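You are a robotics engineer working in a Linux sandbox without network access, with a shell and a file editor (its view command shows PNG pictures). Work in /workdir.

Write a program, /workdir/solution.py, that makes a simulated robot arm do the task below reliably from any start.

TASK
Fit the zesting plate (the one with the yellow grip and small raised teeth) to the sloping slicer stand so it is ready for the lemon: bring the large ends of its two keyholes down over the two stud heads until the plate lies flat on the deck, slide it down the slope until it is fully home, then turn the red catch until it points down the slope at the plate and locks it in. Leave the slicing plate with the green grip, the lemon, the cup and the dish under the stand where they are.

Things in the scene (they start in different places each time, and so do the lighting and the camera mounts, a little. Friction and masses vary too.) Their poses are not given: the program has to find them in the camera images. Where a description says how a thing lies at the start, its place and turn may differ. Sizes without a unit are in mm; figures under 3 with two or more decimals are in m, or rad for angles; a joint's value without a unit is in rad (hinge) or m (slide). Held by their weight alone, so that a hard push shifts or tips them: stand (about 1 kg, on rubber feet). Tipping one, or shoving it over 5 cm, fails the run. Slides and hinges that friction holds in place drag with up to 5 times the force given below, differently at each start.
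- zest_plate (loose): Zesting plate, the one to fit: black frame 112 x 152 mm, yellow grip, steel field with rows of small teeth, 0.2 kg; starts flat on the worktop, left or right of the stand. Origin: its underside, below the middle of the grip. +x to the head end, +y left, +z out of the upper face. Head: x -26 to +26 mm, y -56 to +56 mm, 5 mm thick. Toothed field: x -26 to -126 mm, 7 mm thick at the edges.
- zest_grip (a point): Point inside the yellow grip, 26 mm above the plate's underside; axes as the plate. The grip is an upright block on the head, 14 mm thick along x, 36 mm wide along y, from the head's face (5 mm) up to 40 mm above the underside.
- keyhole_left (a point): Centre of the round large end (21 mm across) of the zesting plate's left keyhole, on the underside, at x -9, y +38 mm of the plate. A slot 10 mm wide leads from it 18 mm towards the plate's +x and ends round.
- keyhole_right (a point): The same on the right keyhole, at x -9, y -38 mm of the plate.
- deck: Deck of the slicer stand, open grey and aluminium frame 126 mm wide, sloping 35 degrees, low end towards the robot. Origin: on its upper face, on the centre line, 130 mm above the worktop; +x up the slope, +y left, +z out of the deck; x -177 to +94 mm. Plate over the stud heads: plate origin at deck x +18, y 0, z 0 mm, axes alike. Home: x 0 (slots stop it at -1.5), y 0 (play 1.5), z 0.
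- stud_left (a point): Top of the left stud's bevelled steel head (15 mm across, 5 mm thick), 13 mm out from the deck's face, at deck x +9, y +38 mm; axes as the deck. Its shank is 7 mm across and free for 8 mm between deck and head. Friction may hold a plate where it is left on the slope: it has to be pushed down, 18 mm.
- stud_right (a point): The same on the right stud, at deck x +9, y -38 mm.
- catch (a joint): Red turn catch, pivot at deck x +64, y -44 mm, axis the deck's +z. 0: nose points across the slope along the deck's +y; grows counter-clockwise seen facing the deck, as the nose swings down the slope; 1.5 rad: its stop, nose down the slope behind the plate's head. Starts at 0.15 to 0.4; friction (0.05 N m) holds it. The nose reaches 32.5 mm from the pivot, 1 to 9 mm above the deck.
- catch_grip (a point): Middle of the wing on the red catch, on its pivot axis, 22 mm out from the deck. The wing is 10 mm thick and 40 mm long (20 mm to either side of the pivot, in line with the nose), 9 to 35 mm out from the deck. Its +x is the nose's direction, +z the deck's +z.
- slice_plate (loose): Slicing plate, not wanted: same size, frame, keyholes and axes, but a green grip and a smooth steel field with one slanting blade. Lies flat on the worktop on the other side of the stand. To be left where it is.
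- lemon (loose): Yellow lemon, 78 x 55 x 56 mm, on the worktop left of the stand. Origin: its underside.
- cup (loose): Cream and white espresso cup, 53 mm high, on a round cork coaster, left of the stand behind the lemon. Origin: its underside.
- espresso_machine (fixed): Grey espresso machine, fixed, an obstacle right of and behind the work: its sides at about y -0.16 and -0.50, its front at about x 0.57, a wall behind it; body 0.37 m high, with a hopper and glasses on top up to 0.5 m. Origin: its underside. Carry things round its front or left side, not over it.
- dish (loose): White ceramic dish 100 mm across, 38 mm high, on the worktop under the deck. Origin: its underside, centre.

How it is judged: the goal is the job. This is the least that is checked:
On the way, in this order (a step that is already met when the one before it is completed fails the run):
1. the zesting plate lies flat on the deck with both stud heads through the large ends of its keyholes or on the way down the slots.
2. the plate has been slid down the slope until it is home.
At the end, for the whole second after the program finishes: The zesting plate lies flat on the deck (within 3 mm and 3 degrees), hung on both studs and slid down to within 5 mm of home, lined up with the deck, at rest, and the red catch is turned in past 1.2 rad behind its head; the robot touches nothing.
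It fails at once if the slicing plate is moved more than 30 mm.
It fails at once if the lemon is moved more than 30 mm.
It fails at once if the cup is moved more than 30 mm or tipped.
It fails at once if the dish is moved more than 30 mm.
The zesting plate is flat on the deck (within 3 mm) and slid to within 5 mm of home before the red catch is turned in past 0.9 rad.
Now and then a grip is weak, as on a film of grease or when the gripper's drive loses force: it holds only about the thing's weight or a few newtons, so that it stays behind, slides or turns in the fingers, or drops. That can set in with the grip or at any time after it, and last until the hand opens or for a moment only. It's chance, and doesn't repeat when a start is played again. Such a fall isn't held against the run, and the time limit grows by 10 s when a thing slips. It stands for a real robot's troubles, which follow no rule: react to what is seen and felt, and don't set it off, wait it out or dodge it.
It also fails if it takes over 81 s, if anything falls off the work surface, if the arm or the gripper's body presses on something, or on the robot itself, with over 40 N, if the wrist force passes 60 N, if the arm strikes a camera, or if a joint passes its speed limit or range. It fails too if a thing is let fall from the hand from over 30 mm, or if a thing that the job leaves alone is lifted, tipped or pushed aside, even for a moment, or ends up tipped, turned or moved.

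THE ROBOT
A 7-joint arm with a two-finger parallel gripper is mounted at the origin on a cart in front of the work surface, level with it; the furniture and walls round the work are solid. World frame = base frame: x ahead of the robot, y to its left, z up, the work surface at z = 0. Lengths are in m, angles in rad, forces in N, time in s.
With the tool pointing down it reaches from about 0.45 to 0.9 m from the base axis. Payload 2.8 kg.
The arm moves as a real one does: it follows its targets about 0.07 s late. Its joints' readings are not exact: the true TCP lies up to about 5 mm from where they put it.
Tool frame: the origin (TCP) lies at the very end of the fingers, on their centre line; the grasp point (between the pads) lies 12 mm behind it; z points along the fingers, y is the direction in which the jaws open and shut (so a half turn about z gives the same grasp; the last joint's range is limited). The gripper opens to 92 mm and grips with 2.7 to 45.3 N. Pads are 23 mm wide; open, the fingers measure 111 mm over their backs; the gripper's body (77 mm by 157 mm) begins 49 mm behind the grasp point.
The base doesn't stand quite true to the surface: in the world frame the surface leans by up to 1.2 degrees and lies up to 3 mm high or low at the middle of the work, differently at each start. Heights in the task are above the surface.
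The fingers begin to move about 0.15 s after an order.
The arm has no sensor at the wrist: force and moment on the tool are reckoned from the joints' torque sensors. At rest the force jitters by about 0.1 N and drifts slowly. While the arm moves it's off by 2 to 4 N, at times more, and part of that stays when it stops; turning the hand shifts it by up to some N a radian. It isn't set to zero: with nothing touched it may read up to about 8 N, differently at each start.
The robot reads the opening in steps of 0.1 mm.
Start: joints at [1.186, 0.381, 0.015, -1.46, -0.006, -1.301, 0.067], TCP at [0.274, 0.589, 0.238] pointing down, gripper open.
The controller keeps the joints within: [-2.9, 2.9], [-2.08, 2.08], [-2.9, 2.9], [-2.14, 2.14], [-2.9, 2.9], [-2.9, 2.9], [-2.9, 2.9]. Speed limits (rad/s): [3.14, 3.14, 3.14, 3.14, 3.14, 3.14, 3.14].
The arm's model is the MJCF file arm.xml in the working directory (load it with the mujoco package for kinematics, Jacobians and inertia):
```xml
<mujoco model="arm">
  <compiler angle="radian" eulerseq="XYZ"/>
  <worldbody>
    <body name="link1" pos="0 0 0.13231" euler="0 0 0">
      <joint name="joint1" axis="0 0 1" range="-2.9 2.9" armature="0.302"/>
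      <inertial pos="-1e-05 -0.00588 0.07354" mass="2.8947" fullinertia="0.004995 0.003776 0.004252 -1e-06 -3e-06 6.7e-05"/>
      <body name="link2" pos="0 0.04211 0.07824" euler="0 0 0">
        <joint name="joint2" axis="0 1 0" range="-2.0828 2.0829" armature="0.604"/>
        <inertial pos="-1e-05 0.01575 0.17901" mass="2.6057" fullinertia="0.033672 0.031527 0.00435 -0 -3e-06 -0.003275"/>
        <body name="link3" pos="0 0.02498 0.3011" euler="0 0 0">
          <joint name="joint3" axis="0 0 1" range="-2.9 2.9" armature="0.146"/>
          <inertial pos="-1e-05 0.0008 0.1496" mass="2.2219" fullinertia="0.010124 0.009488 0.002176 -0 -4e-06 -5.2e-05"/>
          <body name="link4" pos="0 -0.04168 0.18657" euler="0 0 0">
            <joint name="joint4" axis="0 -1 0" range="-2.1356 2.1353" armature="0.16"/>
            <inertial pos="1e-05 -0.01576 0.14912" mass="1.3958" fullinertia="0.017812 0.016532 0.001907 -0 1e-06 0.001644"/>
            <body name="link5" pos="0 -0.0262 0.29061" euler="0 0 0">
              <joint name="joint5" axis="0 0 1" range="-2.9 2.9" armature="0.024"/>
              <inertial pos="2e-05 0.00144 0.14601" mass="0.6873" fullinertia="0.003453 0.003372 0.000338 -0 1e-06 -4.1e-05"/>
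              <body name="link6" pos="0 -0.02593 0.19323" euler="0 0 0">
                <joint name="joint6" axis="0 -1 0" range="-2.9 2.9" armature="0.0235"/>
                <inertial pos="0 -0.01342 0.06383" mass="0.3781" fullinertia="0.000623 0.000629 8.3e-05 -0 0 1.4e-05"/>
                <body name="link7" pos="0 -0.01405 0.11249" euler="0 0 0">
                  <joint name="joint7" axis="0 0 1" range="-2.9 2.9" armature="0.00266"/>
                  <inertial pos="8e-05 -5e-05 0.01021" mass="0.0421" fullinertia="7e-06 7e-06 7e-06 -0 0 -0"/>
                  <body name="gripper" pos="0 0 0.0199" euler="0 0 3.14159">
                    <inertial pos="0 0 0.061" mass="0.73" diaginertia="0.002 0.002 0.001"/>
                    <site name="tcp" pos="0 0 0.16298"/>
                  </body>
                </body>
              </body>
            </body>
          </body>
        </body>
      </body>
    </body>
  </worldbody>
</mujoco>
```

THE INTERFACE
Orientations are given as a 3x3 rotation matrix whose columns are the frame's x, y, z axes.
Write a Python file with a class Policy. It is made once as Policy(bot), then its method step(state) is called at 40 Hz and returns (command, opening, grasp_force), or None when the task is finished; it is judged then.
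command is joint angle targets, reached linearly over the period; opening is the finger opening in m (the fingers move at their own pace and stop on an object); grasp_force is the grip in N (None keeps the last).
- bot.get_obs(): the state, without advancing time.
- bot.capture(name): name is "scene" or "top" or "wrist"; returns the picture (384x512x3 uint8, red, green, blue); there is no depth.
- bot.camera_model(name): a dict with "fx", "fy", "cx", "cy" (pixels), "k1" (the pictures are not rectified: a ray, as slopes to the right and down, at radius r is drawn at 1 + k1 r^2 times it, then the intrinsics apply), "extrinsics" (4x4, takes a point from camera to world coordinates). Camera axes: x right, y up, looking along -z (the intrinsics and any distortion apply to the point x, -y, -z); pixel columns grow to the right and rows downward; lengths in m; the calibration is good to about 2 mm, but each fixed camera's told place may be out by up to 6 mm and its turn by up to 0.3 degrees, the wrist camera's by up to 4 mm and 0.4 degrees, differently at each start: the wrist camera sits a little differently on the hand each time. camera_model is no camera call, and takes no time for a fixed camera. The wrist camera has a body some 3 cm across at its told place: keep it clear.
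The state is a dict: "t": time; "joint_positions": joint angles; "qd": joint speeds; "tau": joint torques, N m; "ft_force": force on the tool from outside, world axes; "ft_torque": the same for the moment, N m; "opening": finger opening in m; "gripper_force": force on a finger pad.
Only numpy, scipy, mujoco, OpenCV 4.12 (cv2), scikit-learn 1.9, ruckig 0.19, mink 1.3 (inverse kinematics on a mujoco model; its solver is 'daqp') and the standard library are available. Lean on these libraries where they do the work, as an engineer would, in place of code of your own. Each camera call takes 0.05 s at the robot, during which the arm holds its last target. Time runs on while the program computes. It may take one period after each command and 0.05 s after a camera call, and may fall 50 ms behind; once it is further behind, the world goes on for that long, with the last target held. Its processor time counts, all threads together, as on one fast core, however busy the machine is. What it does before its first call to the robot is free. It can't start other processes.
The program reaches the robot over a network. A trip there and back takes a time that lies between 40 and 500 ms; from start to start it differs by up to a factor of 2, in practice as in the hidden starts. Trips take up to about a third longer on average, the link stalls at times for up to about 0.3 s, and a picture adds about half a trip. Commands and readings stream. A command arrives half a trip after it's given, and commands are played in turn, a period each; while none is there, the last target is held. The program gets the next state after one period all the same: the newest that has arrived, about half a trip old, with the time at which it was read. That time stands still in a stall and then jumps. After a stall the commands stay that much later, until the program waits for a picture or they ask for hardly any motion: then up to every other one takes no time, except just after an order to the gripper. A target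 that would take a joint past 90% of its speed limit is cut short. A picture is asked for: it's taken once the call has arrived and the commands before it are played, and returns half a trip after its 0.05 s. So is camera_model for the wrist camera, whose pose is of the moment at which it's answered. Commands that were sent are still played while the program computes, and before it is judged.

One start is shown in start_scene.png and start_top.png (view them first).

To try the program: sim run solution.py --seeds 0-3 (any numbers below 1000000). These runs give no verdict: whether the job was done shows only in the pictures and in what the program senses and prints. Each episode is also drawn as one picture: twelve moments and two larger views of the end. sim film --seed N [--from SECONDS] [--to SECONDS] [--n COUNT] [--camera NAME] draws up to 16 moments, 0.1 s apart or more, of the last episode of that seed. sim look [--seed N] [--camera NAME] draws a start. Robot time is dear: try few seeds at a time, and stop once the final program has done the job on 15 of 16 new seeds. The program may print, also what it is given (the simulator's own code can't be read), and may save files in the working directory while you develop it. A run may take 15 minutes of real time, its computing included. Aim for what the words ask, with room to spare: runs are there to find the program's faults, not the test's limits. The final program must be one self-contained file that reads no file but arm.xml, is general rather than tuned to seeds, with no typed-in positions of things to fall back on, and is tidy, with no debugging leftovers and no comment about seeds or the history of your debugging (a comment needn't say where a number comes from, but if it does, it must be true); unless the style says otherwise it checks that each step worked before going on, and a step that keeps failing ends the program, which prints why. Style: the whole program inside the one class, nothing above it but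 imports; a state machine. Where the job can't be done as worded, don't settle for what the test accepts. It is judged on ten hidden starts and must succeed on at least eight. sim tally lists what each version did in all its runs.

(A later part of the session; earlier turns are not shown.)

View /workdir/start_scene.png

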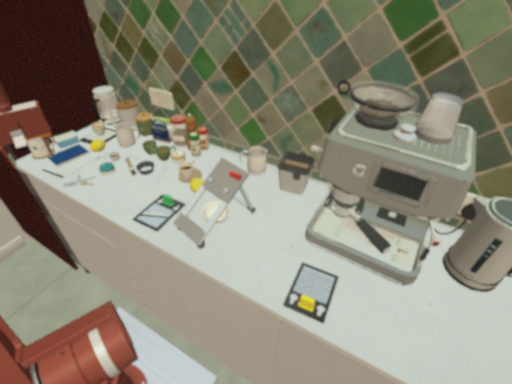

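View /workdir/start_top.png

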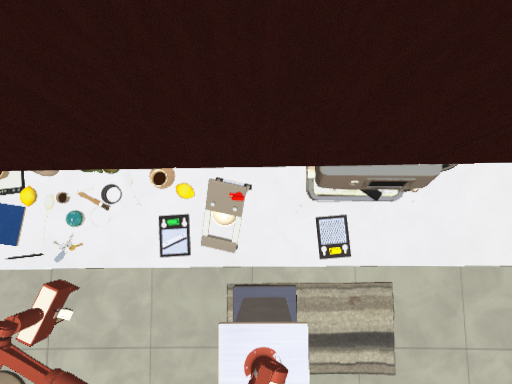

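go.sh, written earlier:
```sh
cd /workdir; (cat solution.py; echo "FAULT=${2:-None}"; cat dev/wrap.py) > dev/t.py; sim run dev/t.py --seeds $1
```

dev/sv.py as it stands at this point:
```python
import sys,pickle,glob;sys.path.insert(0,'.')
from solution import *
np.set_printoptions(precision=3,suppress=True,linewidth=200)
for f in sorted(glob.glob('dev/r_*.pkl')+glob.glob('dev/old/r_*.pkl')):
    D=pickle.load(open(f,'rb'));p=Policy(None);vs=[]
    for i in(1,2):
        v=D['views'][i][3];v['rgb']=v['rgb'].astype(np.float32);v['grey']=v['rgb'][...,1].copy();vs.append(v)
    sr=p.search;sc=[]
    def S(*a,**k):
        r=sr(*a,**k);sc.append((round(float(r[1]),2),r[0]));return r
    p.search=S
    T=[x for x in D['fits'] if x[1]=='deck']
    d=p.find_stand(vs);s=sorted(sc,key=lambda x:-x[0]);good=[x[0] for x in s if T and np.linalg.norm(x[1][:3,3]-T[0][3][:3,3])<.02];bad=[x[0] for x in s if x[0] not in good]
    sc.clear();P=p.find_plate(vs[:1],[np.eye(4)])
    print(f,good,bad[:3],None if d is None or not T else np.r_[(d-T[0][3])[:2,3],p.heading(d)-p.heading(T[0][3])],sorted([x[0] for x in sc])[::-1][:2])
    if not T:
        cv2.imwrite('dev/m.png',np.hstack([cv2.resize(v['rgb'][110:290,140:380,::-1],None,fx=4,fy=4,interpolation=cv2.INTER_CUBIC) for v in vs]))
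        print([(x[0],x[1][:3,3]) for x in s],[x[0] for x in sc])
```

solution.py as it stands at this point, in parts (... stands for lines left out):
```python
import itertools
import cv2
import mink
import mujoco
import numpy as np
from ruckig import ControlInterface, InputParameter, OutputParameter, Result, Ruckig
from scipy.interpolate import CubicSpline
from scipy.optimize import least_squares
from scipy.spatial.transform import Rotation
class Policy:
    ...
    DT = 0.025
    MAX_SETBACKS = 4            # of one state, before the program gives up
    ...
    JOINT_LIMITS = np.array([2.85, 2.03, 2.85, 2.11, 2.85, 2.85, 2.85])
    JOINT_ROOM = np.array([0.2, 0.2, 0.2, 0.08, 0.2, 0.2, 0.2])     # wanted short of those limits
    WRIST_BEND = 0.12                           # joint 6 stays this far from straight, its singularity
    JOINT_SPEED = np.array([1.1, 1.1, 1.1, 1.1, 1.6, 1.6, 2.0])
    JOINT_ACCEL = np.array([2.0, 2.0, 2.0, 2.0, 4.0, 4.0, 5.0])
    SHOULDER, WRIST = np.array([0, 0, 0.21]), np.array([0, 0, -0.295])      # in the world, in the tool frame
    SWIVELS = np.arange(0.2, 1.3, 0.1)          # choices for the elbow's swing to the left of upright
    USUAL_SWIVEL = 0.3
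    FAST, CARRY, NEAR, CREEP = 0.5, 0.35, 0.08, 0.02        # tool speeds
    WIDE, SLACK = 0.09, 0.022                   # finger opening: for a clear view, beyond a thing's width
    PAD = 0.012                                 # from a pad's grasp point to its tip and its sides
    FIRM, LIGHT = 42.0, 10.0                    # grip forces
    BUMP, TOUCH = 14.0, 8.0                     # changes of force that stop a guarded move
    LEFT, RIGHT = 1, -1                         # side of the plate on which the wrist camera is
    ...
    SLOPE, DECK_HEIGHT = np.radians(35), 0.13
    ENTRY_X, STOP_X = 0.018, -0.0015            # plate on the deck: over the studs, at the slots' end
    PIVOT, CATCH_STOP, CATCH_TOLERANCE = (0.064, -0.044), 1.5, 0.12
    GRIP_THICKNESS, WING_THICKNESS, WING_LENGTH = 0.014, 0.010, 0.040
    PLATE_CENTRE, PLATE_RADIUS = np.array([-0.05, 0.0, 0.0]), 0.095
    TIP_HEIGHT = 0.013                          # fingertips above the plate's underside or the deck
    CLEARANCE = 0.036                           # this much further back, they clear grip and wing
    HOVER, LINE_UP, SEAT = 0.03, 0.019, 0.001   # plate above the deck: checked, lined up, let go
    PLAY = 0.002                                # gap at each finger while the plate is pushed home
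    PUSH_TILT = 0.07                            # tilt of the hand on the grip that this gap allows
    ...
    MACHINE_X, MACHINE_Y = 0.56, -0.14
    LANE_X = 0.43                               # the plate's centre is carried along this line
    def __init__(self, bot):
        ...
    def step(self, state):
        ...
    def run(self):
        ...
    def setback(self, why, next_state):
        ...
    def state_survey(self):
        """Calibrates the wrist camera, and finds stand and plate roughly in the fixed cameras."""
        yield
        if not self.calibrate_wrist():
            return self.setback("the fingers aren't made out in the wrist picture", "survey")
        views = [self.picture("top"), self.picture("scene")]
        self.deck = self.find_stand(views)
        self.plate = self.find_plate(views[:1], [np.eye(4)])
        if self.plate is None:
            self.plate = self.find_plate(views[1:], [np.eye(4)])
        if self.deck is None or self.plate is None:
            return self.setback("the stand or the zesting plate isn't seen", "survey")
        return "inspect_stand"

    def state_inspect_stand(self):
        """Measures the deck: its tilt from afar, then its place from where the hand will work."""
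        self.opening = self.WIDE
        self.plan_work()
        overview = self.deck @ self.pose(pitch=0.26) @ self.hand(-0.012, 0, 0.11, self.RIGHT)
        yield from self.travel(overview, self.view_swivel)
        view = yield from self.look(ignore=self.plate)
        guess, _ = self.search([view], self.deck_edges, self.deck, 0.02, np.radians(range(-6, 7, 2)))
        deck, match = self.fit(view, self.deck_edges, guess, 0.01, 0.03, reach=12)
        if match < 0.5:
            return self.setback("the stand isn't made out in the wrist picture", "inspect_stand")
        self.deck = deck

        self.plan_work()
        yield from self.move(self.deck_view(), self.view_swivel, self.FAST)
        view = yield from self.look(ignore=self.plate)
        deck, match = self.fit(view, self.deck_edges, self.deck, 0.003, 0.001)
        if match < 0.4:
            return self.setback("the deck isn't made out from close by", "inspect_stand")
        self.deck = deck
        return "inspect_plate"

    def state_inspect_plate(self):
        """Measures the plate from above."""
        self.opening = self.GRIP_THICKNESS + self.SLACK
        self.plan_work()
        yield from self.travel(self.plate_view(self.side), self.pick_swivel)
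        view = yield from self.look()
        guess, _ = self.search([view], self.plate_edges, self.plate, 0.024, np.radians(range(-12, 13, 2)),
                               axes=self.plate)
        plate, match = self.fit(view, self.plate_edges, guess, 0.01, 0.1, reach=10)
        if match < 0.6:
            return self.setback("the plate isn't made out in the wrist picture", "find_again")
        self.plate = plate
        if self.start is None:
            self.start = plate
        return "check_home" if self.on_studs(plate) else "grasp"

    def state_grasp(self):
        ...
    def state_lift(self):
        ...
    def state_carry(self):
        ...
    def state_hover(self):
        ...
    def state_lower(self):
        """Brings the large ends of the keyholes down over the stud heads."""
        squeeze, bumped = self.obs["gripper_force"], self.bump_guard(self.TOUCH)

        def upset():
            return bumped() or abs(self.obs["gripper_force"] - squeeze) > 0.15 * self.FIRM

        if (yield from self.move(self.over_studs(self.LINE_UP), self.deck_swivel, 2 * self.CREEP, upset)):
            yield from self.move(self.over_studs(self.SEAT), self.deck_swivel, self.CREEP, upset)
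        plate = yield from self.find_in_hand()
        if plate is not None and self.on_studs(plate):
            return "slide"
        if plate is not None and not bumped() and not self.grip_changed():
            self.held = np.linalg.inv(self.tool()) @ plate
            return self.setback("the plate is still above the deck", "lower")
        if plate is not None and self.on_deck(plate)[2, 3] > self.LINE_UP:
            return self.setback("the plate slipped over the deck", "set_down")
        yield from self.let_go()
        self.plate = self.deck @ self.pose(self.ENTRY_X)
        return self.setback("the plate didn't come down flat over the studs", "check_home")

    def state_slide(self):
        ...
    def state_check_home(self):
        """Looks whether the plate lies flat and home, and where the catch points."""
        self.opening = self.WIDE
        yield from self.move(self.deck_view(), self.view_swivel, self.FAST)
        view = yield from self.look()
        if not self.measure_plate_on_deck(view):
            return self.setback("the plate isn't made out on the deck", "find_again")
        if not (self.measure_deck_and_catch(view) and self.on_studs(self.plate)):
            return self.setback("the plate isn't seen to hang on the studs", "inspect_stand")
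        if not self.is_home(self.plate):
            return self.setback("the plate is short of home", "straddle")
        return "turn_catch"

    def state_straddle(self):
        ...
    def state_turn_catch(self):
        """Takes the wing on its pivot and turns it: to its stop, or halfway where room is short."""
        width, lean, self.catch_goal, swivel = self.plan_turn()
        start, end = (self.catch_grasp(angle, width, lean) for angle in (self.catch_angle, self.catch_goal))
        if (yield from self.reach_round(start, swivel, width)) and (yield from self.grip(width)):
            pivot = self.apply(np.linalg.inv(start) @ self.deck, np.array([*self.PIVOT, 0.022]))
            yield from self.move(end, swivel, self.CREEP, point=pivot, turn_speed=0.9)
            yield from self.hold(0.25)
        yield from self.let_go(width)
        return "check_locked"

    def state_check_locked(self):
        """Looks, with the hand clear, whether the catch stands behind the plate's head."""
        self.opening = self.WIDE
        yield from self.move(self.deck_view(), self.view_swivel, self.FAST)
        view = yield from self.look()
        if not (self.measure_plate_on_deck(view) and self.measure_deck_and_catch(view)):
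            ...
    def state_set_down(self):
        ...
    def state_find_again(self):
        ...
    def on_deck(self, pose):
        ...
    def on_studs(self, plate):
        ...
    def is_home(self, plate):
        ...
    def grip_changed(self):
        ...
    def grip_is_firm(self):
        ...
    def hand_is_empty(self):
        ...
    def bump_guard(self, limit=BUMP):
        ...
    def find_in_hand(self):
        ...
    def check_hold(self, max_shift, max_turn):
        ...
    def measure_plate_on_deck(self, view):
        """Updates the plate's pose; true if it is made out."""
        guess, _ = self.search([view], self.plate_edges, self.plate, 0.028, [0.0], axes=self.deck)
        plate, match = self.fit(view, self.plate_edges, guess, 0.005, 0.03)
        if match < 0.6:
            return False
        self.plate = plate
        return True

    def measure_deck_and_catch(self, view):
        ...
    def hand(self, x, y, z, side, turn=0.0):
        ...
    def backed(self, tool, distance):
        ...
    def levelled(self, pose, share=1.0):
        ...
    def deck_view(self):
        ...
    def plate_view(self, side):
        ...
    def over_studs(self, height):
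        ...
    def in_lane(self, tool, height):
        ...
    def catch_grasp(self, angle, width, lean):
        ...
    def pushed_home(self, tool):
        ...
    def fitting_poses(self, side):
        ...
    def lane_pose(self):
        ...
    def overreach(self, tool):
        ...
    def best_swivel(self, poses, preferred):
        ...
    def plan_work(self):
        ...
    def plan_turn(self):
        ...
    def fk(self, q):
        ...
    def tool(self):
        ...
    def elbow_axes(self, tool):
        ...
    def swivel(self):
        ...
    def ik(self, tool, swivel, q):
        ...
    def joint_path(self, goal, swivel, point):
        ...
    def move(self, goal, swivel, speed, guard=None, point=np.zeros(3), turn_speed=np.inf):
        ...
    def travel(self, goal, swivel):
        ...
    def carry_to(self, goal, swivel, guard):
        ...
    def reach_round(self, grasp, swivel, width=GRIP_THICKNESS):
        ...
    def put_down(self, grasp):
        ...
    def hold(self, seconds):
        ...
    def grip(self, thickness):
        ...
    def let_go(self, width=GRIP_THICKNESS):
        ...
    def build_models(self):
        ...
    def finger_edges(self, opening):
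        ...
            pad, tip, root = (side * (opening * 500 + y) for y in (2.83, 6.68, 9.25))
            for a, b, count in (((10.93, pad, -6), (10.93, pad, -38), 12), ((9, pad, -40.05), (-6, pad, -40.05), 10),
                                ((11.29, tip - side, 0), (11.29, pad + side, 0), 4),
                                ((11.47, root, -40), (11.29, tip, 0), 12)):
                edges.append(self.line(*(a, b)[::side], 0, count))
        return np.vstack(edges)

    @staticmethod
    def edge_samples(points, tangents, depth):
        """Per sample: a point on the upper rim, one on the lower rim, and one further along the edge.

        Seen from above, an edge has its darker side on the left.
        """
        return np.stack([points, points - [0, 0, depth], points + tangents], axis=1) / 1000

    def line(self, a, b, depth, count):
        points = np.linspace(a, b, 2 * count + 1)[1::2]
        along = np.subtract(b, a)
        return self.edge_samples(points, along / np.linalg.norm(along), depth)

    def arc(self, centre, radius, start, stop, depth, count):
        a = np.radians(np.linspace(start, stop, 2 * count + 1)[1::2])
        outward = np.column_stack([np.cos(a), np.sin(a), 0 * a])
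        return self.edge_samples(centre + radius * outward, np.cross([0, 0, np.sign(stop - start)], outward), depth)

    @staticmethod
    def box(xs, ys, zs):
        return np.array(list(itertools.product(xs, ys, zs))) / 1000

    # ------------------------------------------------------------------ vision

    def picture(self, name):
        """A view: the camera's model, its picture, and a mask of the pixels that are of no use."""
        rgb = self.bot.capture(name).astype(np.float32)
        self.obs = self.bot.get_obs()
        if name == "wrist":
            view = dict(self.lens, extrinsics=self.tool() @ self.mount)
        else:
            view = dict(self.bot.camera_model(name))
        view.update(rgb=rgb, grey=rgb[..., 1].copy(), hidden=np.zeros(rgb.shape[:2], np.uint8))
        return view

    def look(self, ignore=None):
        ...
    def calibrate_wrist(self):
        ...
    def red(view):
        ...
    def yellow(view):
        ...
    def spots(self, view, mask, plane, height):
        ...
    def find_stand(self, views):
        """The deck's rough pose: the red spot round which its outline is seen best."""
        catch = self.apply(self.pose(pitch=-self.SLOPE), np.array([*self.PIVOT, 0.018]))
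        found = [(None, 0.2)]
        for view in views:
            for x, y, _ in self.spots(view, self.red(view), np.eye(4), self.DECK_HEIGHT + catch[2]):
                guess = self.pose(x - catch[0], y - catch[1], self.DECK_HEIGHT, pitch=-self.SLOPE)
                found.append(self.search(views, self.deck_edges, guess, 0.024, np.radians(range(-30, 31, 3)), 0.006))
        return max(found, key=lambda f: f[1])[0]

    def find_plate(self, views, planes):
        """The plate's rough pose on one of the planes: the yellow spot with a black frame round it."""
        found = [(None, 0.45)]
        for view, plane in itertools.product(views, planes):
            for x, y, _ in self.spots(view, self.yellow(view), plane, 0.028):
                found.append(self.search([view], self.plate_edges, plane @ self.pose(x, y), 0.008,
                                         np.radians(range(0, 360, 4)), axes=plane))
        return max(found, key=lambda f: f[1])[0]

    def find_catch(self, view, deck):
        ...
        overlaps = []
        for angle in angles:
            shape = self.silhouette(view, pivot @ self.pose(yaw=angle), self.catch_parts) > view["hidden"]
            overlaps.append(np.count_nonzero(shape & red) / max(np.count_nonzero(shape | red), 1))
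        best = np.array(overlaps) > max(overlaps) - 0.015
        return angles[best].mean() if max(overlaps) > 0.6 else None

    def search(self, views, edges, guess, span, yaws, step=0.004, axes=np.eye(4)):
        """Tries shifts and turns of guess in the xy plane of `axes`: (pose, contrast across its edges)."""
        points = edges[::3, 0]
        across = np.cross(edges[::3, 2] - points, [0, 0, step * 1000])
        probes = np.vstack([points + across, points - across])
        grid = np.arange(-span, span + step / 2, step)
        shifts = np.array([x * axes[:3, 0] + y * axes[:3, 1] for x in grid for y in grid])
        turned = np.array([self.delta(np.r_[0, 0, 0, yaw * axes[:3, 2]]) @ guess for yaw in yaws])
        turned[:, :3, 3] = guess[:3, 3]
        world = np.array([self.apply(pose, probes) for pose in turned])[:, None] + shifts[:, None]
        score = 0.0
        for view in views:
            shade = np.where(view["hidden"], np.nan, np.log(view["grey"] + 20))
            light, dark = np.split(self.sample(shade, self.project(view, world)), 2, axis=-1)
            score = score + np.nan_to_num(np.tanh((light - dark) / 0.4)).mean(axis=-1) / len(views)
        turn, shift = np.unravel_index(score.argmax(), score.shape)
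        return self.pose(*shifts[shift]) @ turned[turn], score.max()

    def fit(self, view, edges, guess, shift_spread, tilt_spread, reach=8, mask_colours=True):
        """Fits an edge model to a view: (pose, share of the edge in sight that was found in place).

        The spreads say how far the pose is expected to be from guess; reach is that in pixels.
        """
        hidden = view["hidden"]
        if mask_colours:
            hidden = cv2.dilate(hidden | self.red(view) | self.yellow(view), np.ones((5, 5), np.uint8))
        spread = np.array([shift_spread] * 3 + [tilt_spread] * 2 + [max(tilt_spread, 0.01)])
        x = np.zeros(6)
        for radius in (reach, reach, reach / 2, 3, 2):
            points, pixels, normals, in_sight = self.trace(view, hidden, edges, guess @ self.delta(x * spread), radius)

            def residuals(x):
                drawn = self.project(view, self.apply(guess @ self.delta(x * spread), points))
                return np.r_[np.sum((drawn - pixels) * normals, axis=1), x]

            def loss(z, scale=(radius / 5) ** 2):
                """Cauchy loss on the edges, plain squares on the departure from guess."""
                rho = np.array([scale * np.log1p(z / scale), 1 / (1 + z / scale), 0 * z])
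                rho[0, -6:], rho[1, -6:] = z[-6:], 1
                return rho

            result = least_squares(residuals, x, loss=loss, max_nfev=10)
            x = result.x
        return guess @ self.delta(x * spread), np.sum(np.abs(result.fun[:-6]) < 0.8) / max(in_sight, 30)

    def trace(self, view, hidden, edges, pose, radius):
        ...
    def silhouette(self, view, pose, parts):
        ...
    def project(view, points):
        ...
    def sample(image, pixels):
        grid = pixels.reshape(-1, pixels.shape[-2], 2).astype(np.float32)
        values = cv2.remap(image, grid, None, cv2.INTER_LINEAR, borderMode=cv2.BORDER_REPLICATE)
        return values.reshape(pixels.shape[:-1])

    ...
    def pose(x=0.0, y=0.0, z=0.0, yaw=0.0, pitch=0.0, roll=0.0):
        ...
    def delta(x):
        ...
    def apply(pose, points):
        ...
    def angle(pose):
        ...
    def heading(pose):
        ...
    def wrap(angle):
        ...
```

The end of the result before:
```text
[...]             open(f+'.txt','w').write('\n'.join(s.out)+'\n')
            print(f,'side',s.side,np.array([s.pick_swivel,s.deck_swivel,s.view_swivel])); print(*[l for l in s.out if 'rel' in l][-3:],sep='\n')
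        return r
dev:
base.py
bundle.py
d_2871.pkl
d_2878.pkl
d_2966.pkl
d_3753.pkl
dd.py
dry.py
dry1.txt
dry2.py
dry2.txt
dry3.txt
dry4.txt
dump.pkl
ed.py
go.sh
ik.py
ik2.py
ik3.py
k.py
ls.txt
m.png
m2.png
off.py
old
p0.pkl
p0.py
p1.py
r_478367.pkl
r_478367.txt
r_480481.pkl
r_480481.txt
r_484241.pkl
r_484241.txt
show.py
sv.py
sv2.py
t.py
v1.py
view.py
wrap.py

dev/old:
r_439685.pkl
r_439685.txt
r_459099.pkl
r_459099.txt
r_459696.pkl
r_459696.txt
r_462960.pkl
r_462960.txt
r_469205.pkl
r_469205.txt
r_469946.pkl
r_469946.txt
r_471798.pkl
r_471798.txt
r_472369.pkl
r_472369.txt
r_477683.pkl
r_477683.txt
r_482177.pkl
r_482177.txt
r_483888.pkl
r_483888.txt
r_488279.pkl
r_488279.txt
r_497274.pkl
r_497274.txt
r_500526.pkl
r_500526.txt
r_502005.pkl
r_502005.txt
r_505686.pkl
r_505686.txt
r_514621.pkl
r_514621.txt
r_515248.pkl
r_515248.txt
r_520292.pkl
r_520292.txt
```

```bash
cd /workdir && cp solution.py dev/before_uni.py && cat > /tmp/e.py <<'E'
exec(open('dev/ed.py').read())
between('''        score = 0.0
        for view in views:
            shade''','''        turn, shift = np.unravel''','''        score = 0.0
        for view in views:
            pixels = self.project(view, world)
            outside, inside = np.split(self.sample(np.log(view["rgb"] + 20), pixels), 2, axis=-2)
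            in_sight = sum(np.split(self.sample(view["hidden"], pixels), 2, axis=-1)) == 0
            own = np.median(inside, axis=-2, keepdims=True)
            unlike = np.tanh(np.linalg.norm([outside - own, inside - own], axis=-1) / 0.15)
            score = score + np.mean((unlike[0] - unlike[1]) * in_sight, axis=-1) / len(views)
''')
rep('''        """Tries shifts and turns of guess in the xy plane of `axes`: (pose, contrast across its edges)."""
''','''        """Tries shifts and turns of guess in the xy plane of `axes`: (pose, score).

        The score is high where one colour runs along the inside of the edges and others along the outside.
        """
''')
rep("return values.reshape(pixels.shape[:-1])","return values.reshape(pixels.shape[:-1] + image.shape[2:])")
rep("found = [(None, 0.2)]","found = [(None, 0.3)]")
save()
E
python /tmp/e.py
cat > dev/sv3.py <<'E'
import sys,pickle,glob,time;sys.path.insert(0,'.');sys.path.insert(0,'dev')
import solution,before_uni
import numpy as np
np.set_printoptions(precision=2,suppress=True,linewidth=220)
R=[]
for f in sorted(glob.glob('dev/r_*.pkl')+glob.glob('dev/old/r_*.pkl')):
    D=pickle.load(open(f,'rb'))
    for x in D['views']:
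        v=x[3];v['rgb']=v['rgb'].astype(np.float32);v['grey']=v['rgb'][...,1].copy()
    R.append((f,D))
for M in(before_uni,solution):
    class P(M.Policy):
        def search(s,*a,**k):
            r=super().search(*a,**k);s.sc.append(r);return r
    p=P(None);rng=np.random.default_rng(0);out={};t=time.time()
    def err(A,B):d=np.linalg.inv(A)@B;return [np.linalg.norm(d[:2,3])*1e3,abs(p.heading(d))*57.3]
    for f,D in R:
        V=[x[3] for x in D['views']]
        pl=[x for x in D['fits'] if x[1]=='plate'];dk=[x for x in D['fits'] if x[1]=='deck']
        def coarse(name,T,call):
            p.sc=[];call();ok=[err(T,x[0])[0]<30 for x in p.sc]
            g=max([x for x,o in zip(p.sc,ok) if o],key=lambda x:x[1],default=(T,0))
            out.setdefault(name,[]).append([g[1],max([x[1] for x,o in zip(p.sc,ok) if not o],default=0),*err(T,g[0])])
        if dk:coarse('stand',dk[0][3],lambda:p.find_stand(V[1:3]))
        if pl:
            coarse('plate top',pl[0][3],lambda:p.find_plate(V[1:2],[np.eye(4)]))
            coarse('plate scene',pl[0][3],lambda:p.find_plate(V[2:3],[np.eye(4)]))
        seen=set()
        for i,n,e,T,m in D['fits']:
            st=D['views'][i][1]
            if m<.5 or (i,n) in seen:continue
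            seen.add((i,n));p.sc=[]
            u=rng.uniform(-1,1,3)
            if n=='deck' and st=='inspect_stand' and (i-1,'deck') not in seen:
                g=p.pose(*u[:2]*.012)@T;g[:3,:3]=p.pose(yaw=u[2]*.06)[:3,:3]@g[:3,:3]
                r=p.search([V[i]],p.deck_edges,g,.02,np.radians(range(-6,7,2)))
            elif n=='plate' and st=='inspect_plate':
                r=p.search([V[i]],p.plate_edges,T@p.pose(*u[:2]*.015,yaw=u[2]*.1),.024,np.radians(range(-12,13,2)),axes=T)
            elif n=='plate' and st in('check_home','check_locked'):
                r=p.search([V[i]],p.plate_edges,T@p.pose(*u[:2]*.02),.028,[0.],axes=T)
            elif n=='plate' and st=='find_again':
                coarse('again',T,lambda:p.find_plate([V[i]],[np.eye(4),dk[0][3]]));continue
            else:continue
            out.setdefault(st,[]).append([r[1],0,*err(T,r[0])])
    print(M.__name__,time.time()-t)
    for k,a in out.items():
        a=np.array(a);print(' ',k,len(a),'good',np.sort(a[:,0])[:4],'bad',np.sort(a[:,1])[-3:],'mm',np.sort(a[:,2])[-3:],'deg',np.sort(a[:,3])[-3:])
E
OMP_NUM_THREADS=1 python dev/sv3.py
```

```text
before_uni 3.5848312377929688
  stand 21 good [0.24 0.27 0.29 0.32] bad [0.21 0.21 0.22] mm [9.07 9.37 9.92] deg [1.72 2.14 2.52]
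  plate top 21 good [0.8  0.87 0.9  0.92] bad [0.17 0.18 0.2 ] mm [10.26 10.49 12.06] deg [1.98 2.   2.74]
  plate scene 21 good [0.49 0.54 0.58 0.6 ] bad [0.09 0.09 0.09] mm [13.8  14.82 17.41] deg [3.91 3.91 4.4 ]
  inspect_stand 27 good [0.25 0.26 0.33 0.35] bad [0. 0. 0.] mm [3.9  3.95 4.32] deg [1.46 1.93 2.01]
  inspect_plate 32 good [0.53 0.76 0.76 0.76] bad [0. 0. 0.] mm [3.46 4.1  4.54] deg [2.43 2.45 3.03]
  check_home 24 good [0.41 0.61 0.63 0.63] bad [0. 0. 0.] mm [4.61 4.68 4.81] deg [0. 0. 0.]
  check_locked 24 good [0.4  0.63 0.64 0.64] bad [0. 0. 0.] mm [4.07 4.26 4.33] deg [0. 0. 0.]
solution 7.063770532608032
  stand 21 good [0.45 0.47 0.49 0.54] bad [0.16 0.16 0.17] mm [ 9.92 10.15 10.36] deg [1.54 1.56 1.96]
  plate top 21 good [0.18 0.2  0.22 0.3 ] bad [0.12 0.12 0.14] mm [11.87 12.06 12.73] deg [2.04 2.26 2.45]
  plate scene 21 good [0.14 0.15 0.17 0.18] bad [0.11 0.12 0.14] mm [17.03 17.41 19.44] deg [2.02 2.45 4.4 ]
  inspect_stand 27 good [0.26 0.27 0.37 0.47] bad [0. 0. 0.] mm [2.23 2.48 2.73] deg [1.12 1.3  1.75]
  inspect_plate 32 good [0.19 0.19 0.19 0.2 ] bad [0. 0. 0.] mm [17.75 18.86 19.21] deg [2.29 2.32 5.53]
  check_home 24 good [0.16 0.27 0.27 0.28] bad [0. 0. 0.] mm [3.63 3.76 6.26] deg [0. 0. 0.]
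  check_locked 24 good [0.17 0.24 0.26 0.34] bad [0. 0. 0.] mm [3.04 3.45 4.12] deg [0. 0. 0.]
```

```bash
cd /workdir && cat > /tmp/e.py <<'E'
exec(open('dev/ed.py').read())
between('''    def search(self''','''        points = edges[::3''','''    def search(self, views, edges, rate, guess, span, yaws, step=0.004, axes=np.eye(4)):
        """Tries shifts and turns of guess in the xy plane of `axes`: the best (pose, score).

        `rate` scores each edge sample from the log colours just outside and inside it.
        """
''')
between('''            own = np.median''','''        turn, shift = np.unravel''','''            score = score + np.mean(rate(outside, inside) * in_sight, axis=-1) / len(views)
''')
rep('''    def fit(self, view''','''    @staticmethod
    def darker_inside(outside, inside):
        """For the plate: its black frame is darker than whatever it lies on."""
        return np.tanh((outside - inside)[..., 1] / 0.4)

    @staticmethod
    def even_inside(outside, inside):
        """For the deck, which can be as light as the worktop: one colour inside, others outside."""
        own = np.median(inside, axis=-2, keepdims=True)
        unlike = np.tanh(np.linalg.norm([outside - own, inside - own], axis=-1) / 0.15)
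        return unlike[0] - unlike[1]

    def fit(self, view''')
rep("guess, _ = self.search([view], self.deck_edges, self.deck, 0.02,","guess, _ = self.search([view], self.deck_edges, self.even_inside, self.deck, 0.02,")
rep("""self.plate_edges, self.plate, 0.024, np.radians(range(-12, 13, 2)),
                               axes=self.plate)""","""self.plate_edges, self.darker_inside, self.plate, 0.024,
                               np.radians(range(-12, 13, 2)), axes=self.plate)""")
rep("self.plate_edges, self.plate, 0.028,","self.plate_edges, self.darker_inside, self.plate, 0.028,")
rep("found.append(self.search(views, self.deck_edges, guess, 0.024, np.radians(range(-30, 31, 3)), 0.006))","""found.append(self.search(views, self.deck_edges, self.even_inside, guess, 0.024,
                                         np.radians(range(-30, 31, 3)), 0.006))""")
rep("self.plate_edges, plane @ self.pose(x, y), 0.008,","self.plate_edges, self.darker_inside, plane @ self.pose(x, y), 0.008,")
save()
E
python /tmp/e.py; awk 'length>120' solution.py
sed -i 's/for M in(before_uni,solution)/for M in(solution,)/; s/p.deck_edges,g/p.deck_edges,p.even_inside,g/; s/p.plate_edges,T@/p.plate_edges,p.darker_inside,T@/' dev/sv3.py
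OMP_NUM_THREADS=1 python dev/sv3.py; mv dev/r_* dev/old/; sh dev/go.sh 236; cat dev/r_*.txt
```

```text
solution 5.400774240493774
  stand 21 good [0.45 0.47 0.49 0.54] bad [0.16 0.16 0.17] mm [ 9.92 10.15 10.36] deg [1.54 1.56 1.96]
  plate top 21 good [0.8  0.87 0.9  0.92] bad [0.17 0.18 0.2 ] mm [10.26 10.49 12.06] deg [1.98 2.   2.74]
  plate scene 21 good [0.49 0.54 0.58 0.6 ] bad [0.09 0.09 0.09] mm [13.8  14.82 17.41] deg [3.91 3.91 4.4 ]
  inspect_stand 27 good [0.26 0.27 0.37 0.47] bad [0. 0. 0.] mm [2.23 2.48 2.73] deg [1.12 1.3  1.75]
  inspect_plate 32 good [0.53 0.76 0.76 0.77] bad [0. 0. 0.] mm [3.77 4.1  4.54] deg [2.45 3.01 3.03]
  check_home 24 good [0.41 0.62 0.63 0.64] bad [0. 0. 0.] mm [4.61 4.68 4.81] deg [0. 0. 0.]
  check_locked 24 good [0.4  0.64 0.65 0.65] bad [0. 0. 0.] mm [4.07 4.26 4.33] deg [0. 0. 0.]
seed 236: ran (51.03 s, 0.9 s of it while the program computed)
  peaks (forces smoothed over 0.04 s; joint_speed as a share of its limit): {'wrist_N': 14.0, 'joint_speed': 0.55}
  printed:
    Locked: plate at x -1.5, y 0.5, z -1.4 mm on the deck, catch at 1.48 rad.
    dev/r_478367 side -1 [0.6 0.3 0.3]
       plate m=1.00 d [-3.86  0.46 -0.88] [-0.02  0.12 -0.17] rel [-1.36  0.46 -0.88] [-0.02  0.12 -0.17]
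       plate m=1.00 d [-2.81  0.07 -0.94] [0.29 0.09 0.24] rel [-0.22  0.62 -2.06] [0.3  0.21 0.07]
       plate m=1.00 d [-3.57 -0.43 -0.53] [-0.    0.09  0.06] rel [-0.98  0.16 -1.85] [0.07 0.3  0.13]
seed 236 drawn, picture: /workdir/pics/film_43_236.png
1 run
0.0 survey
   hand m=0.89 d [-2.13  1.62 -2.82] [ 0. -0.  0.]
   hand m=0.99 d [0.16 0.04 0.18] [ 0.03 -0.01  0.  ]
0.8 inspect_stand
   deck m=0.71 d [-0.72 -3.31  3.84] [ 0.2  -1.01  1.54] abs [644.6  -26.2  132.74] [  6.25 -36.01   1.4 ]
   deck m=0.57 d [-0.03 -1.12  0.45] [ 0.11 -0.   -0.  ] abs [644.46 -27.35 133.06] [  6.39 -36.01   1.31]
7.1 inspect_plate
   plate m=1.00 d [-0.15  1.53  1.88] [-0.01  0.43  1.34] abs [487.87 249.04   1.88] [-50.01   0.43   1.34]
11.2 grasp
13.9 lift
   plate m=1.00 d [-0.18 -0.51  0.32] [-0.06  0.36  0.14]
15.6 carry
18.3 hover
   plate m=1.00 d [-0.21  0.17 -0.03] [0.03 0.11 0.07]
20.5 lower
   plate m=0.97 d [-0.02 -0.    0.01] [ 0.    0.07 -0.  ] rel [17.98 -0.01  1.02] [ 0.    0.07 -0.  ]
24.6 slide
28.9 check_home
   plate m=1.00 d [-3.86  0.46 -0.88] [-0.02  0.12 -0.17] rel [-1.36  0.46 -0.88] [-0.02  0.12 -0.17]
   bare m=0.70 d [ 0.05 -0.09  0.24] [-0.02 -0.    0.  ]
   catch 0.22
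31.2 turn_catch
37.8 check_locked
   plate m=1.00 d [-2.81  0.07 -0.94] [0.29 0.09 0.24] rel [-0.22  0.62 -2.06] [0.3  0.21 0.07]
   bare m=0.71 d [ 1.19  0.04 -0.72] [ 0.23 -0.    0.  ]
   catch 0.68
40.2 turn_catch
47.1 check_locked
   plate m=1.00 d [-3.57 -0.43 -0.53] [-0.    0.09  0.06] rel [-0.98  0.16 -1.85] [0.07 0.3  0.13]
   bare m=0.71 d [ 0.5  -0.34 -0.41] [ 0.05 -0.    0.  ]
   catch 1.4799999999999998
49.6 done
```

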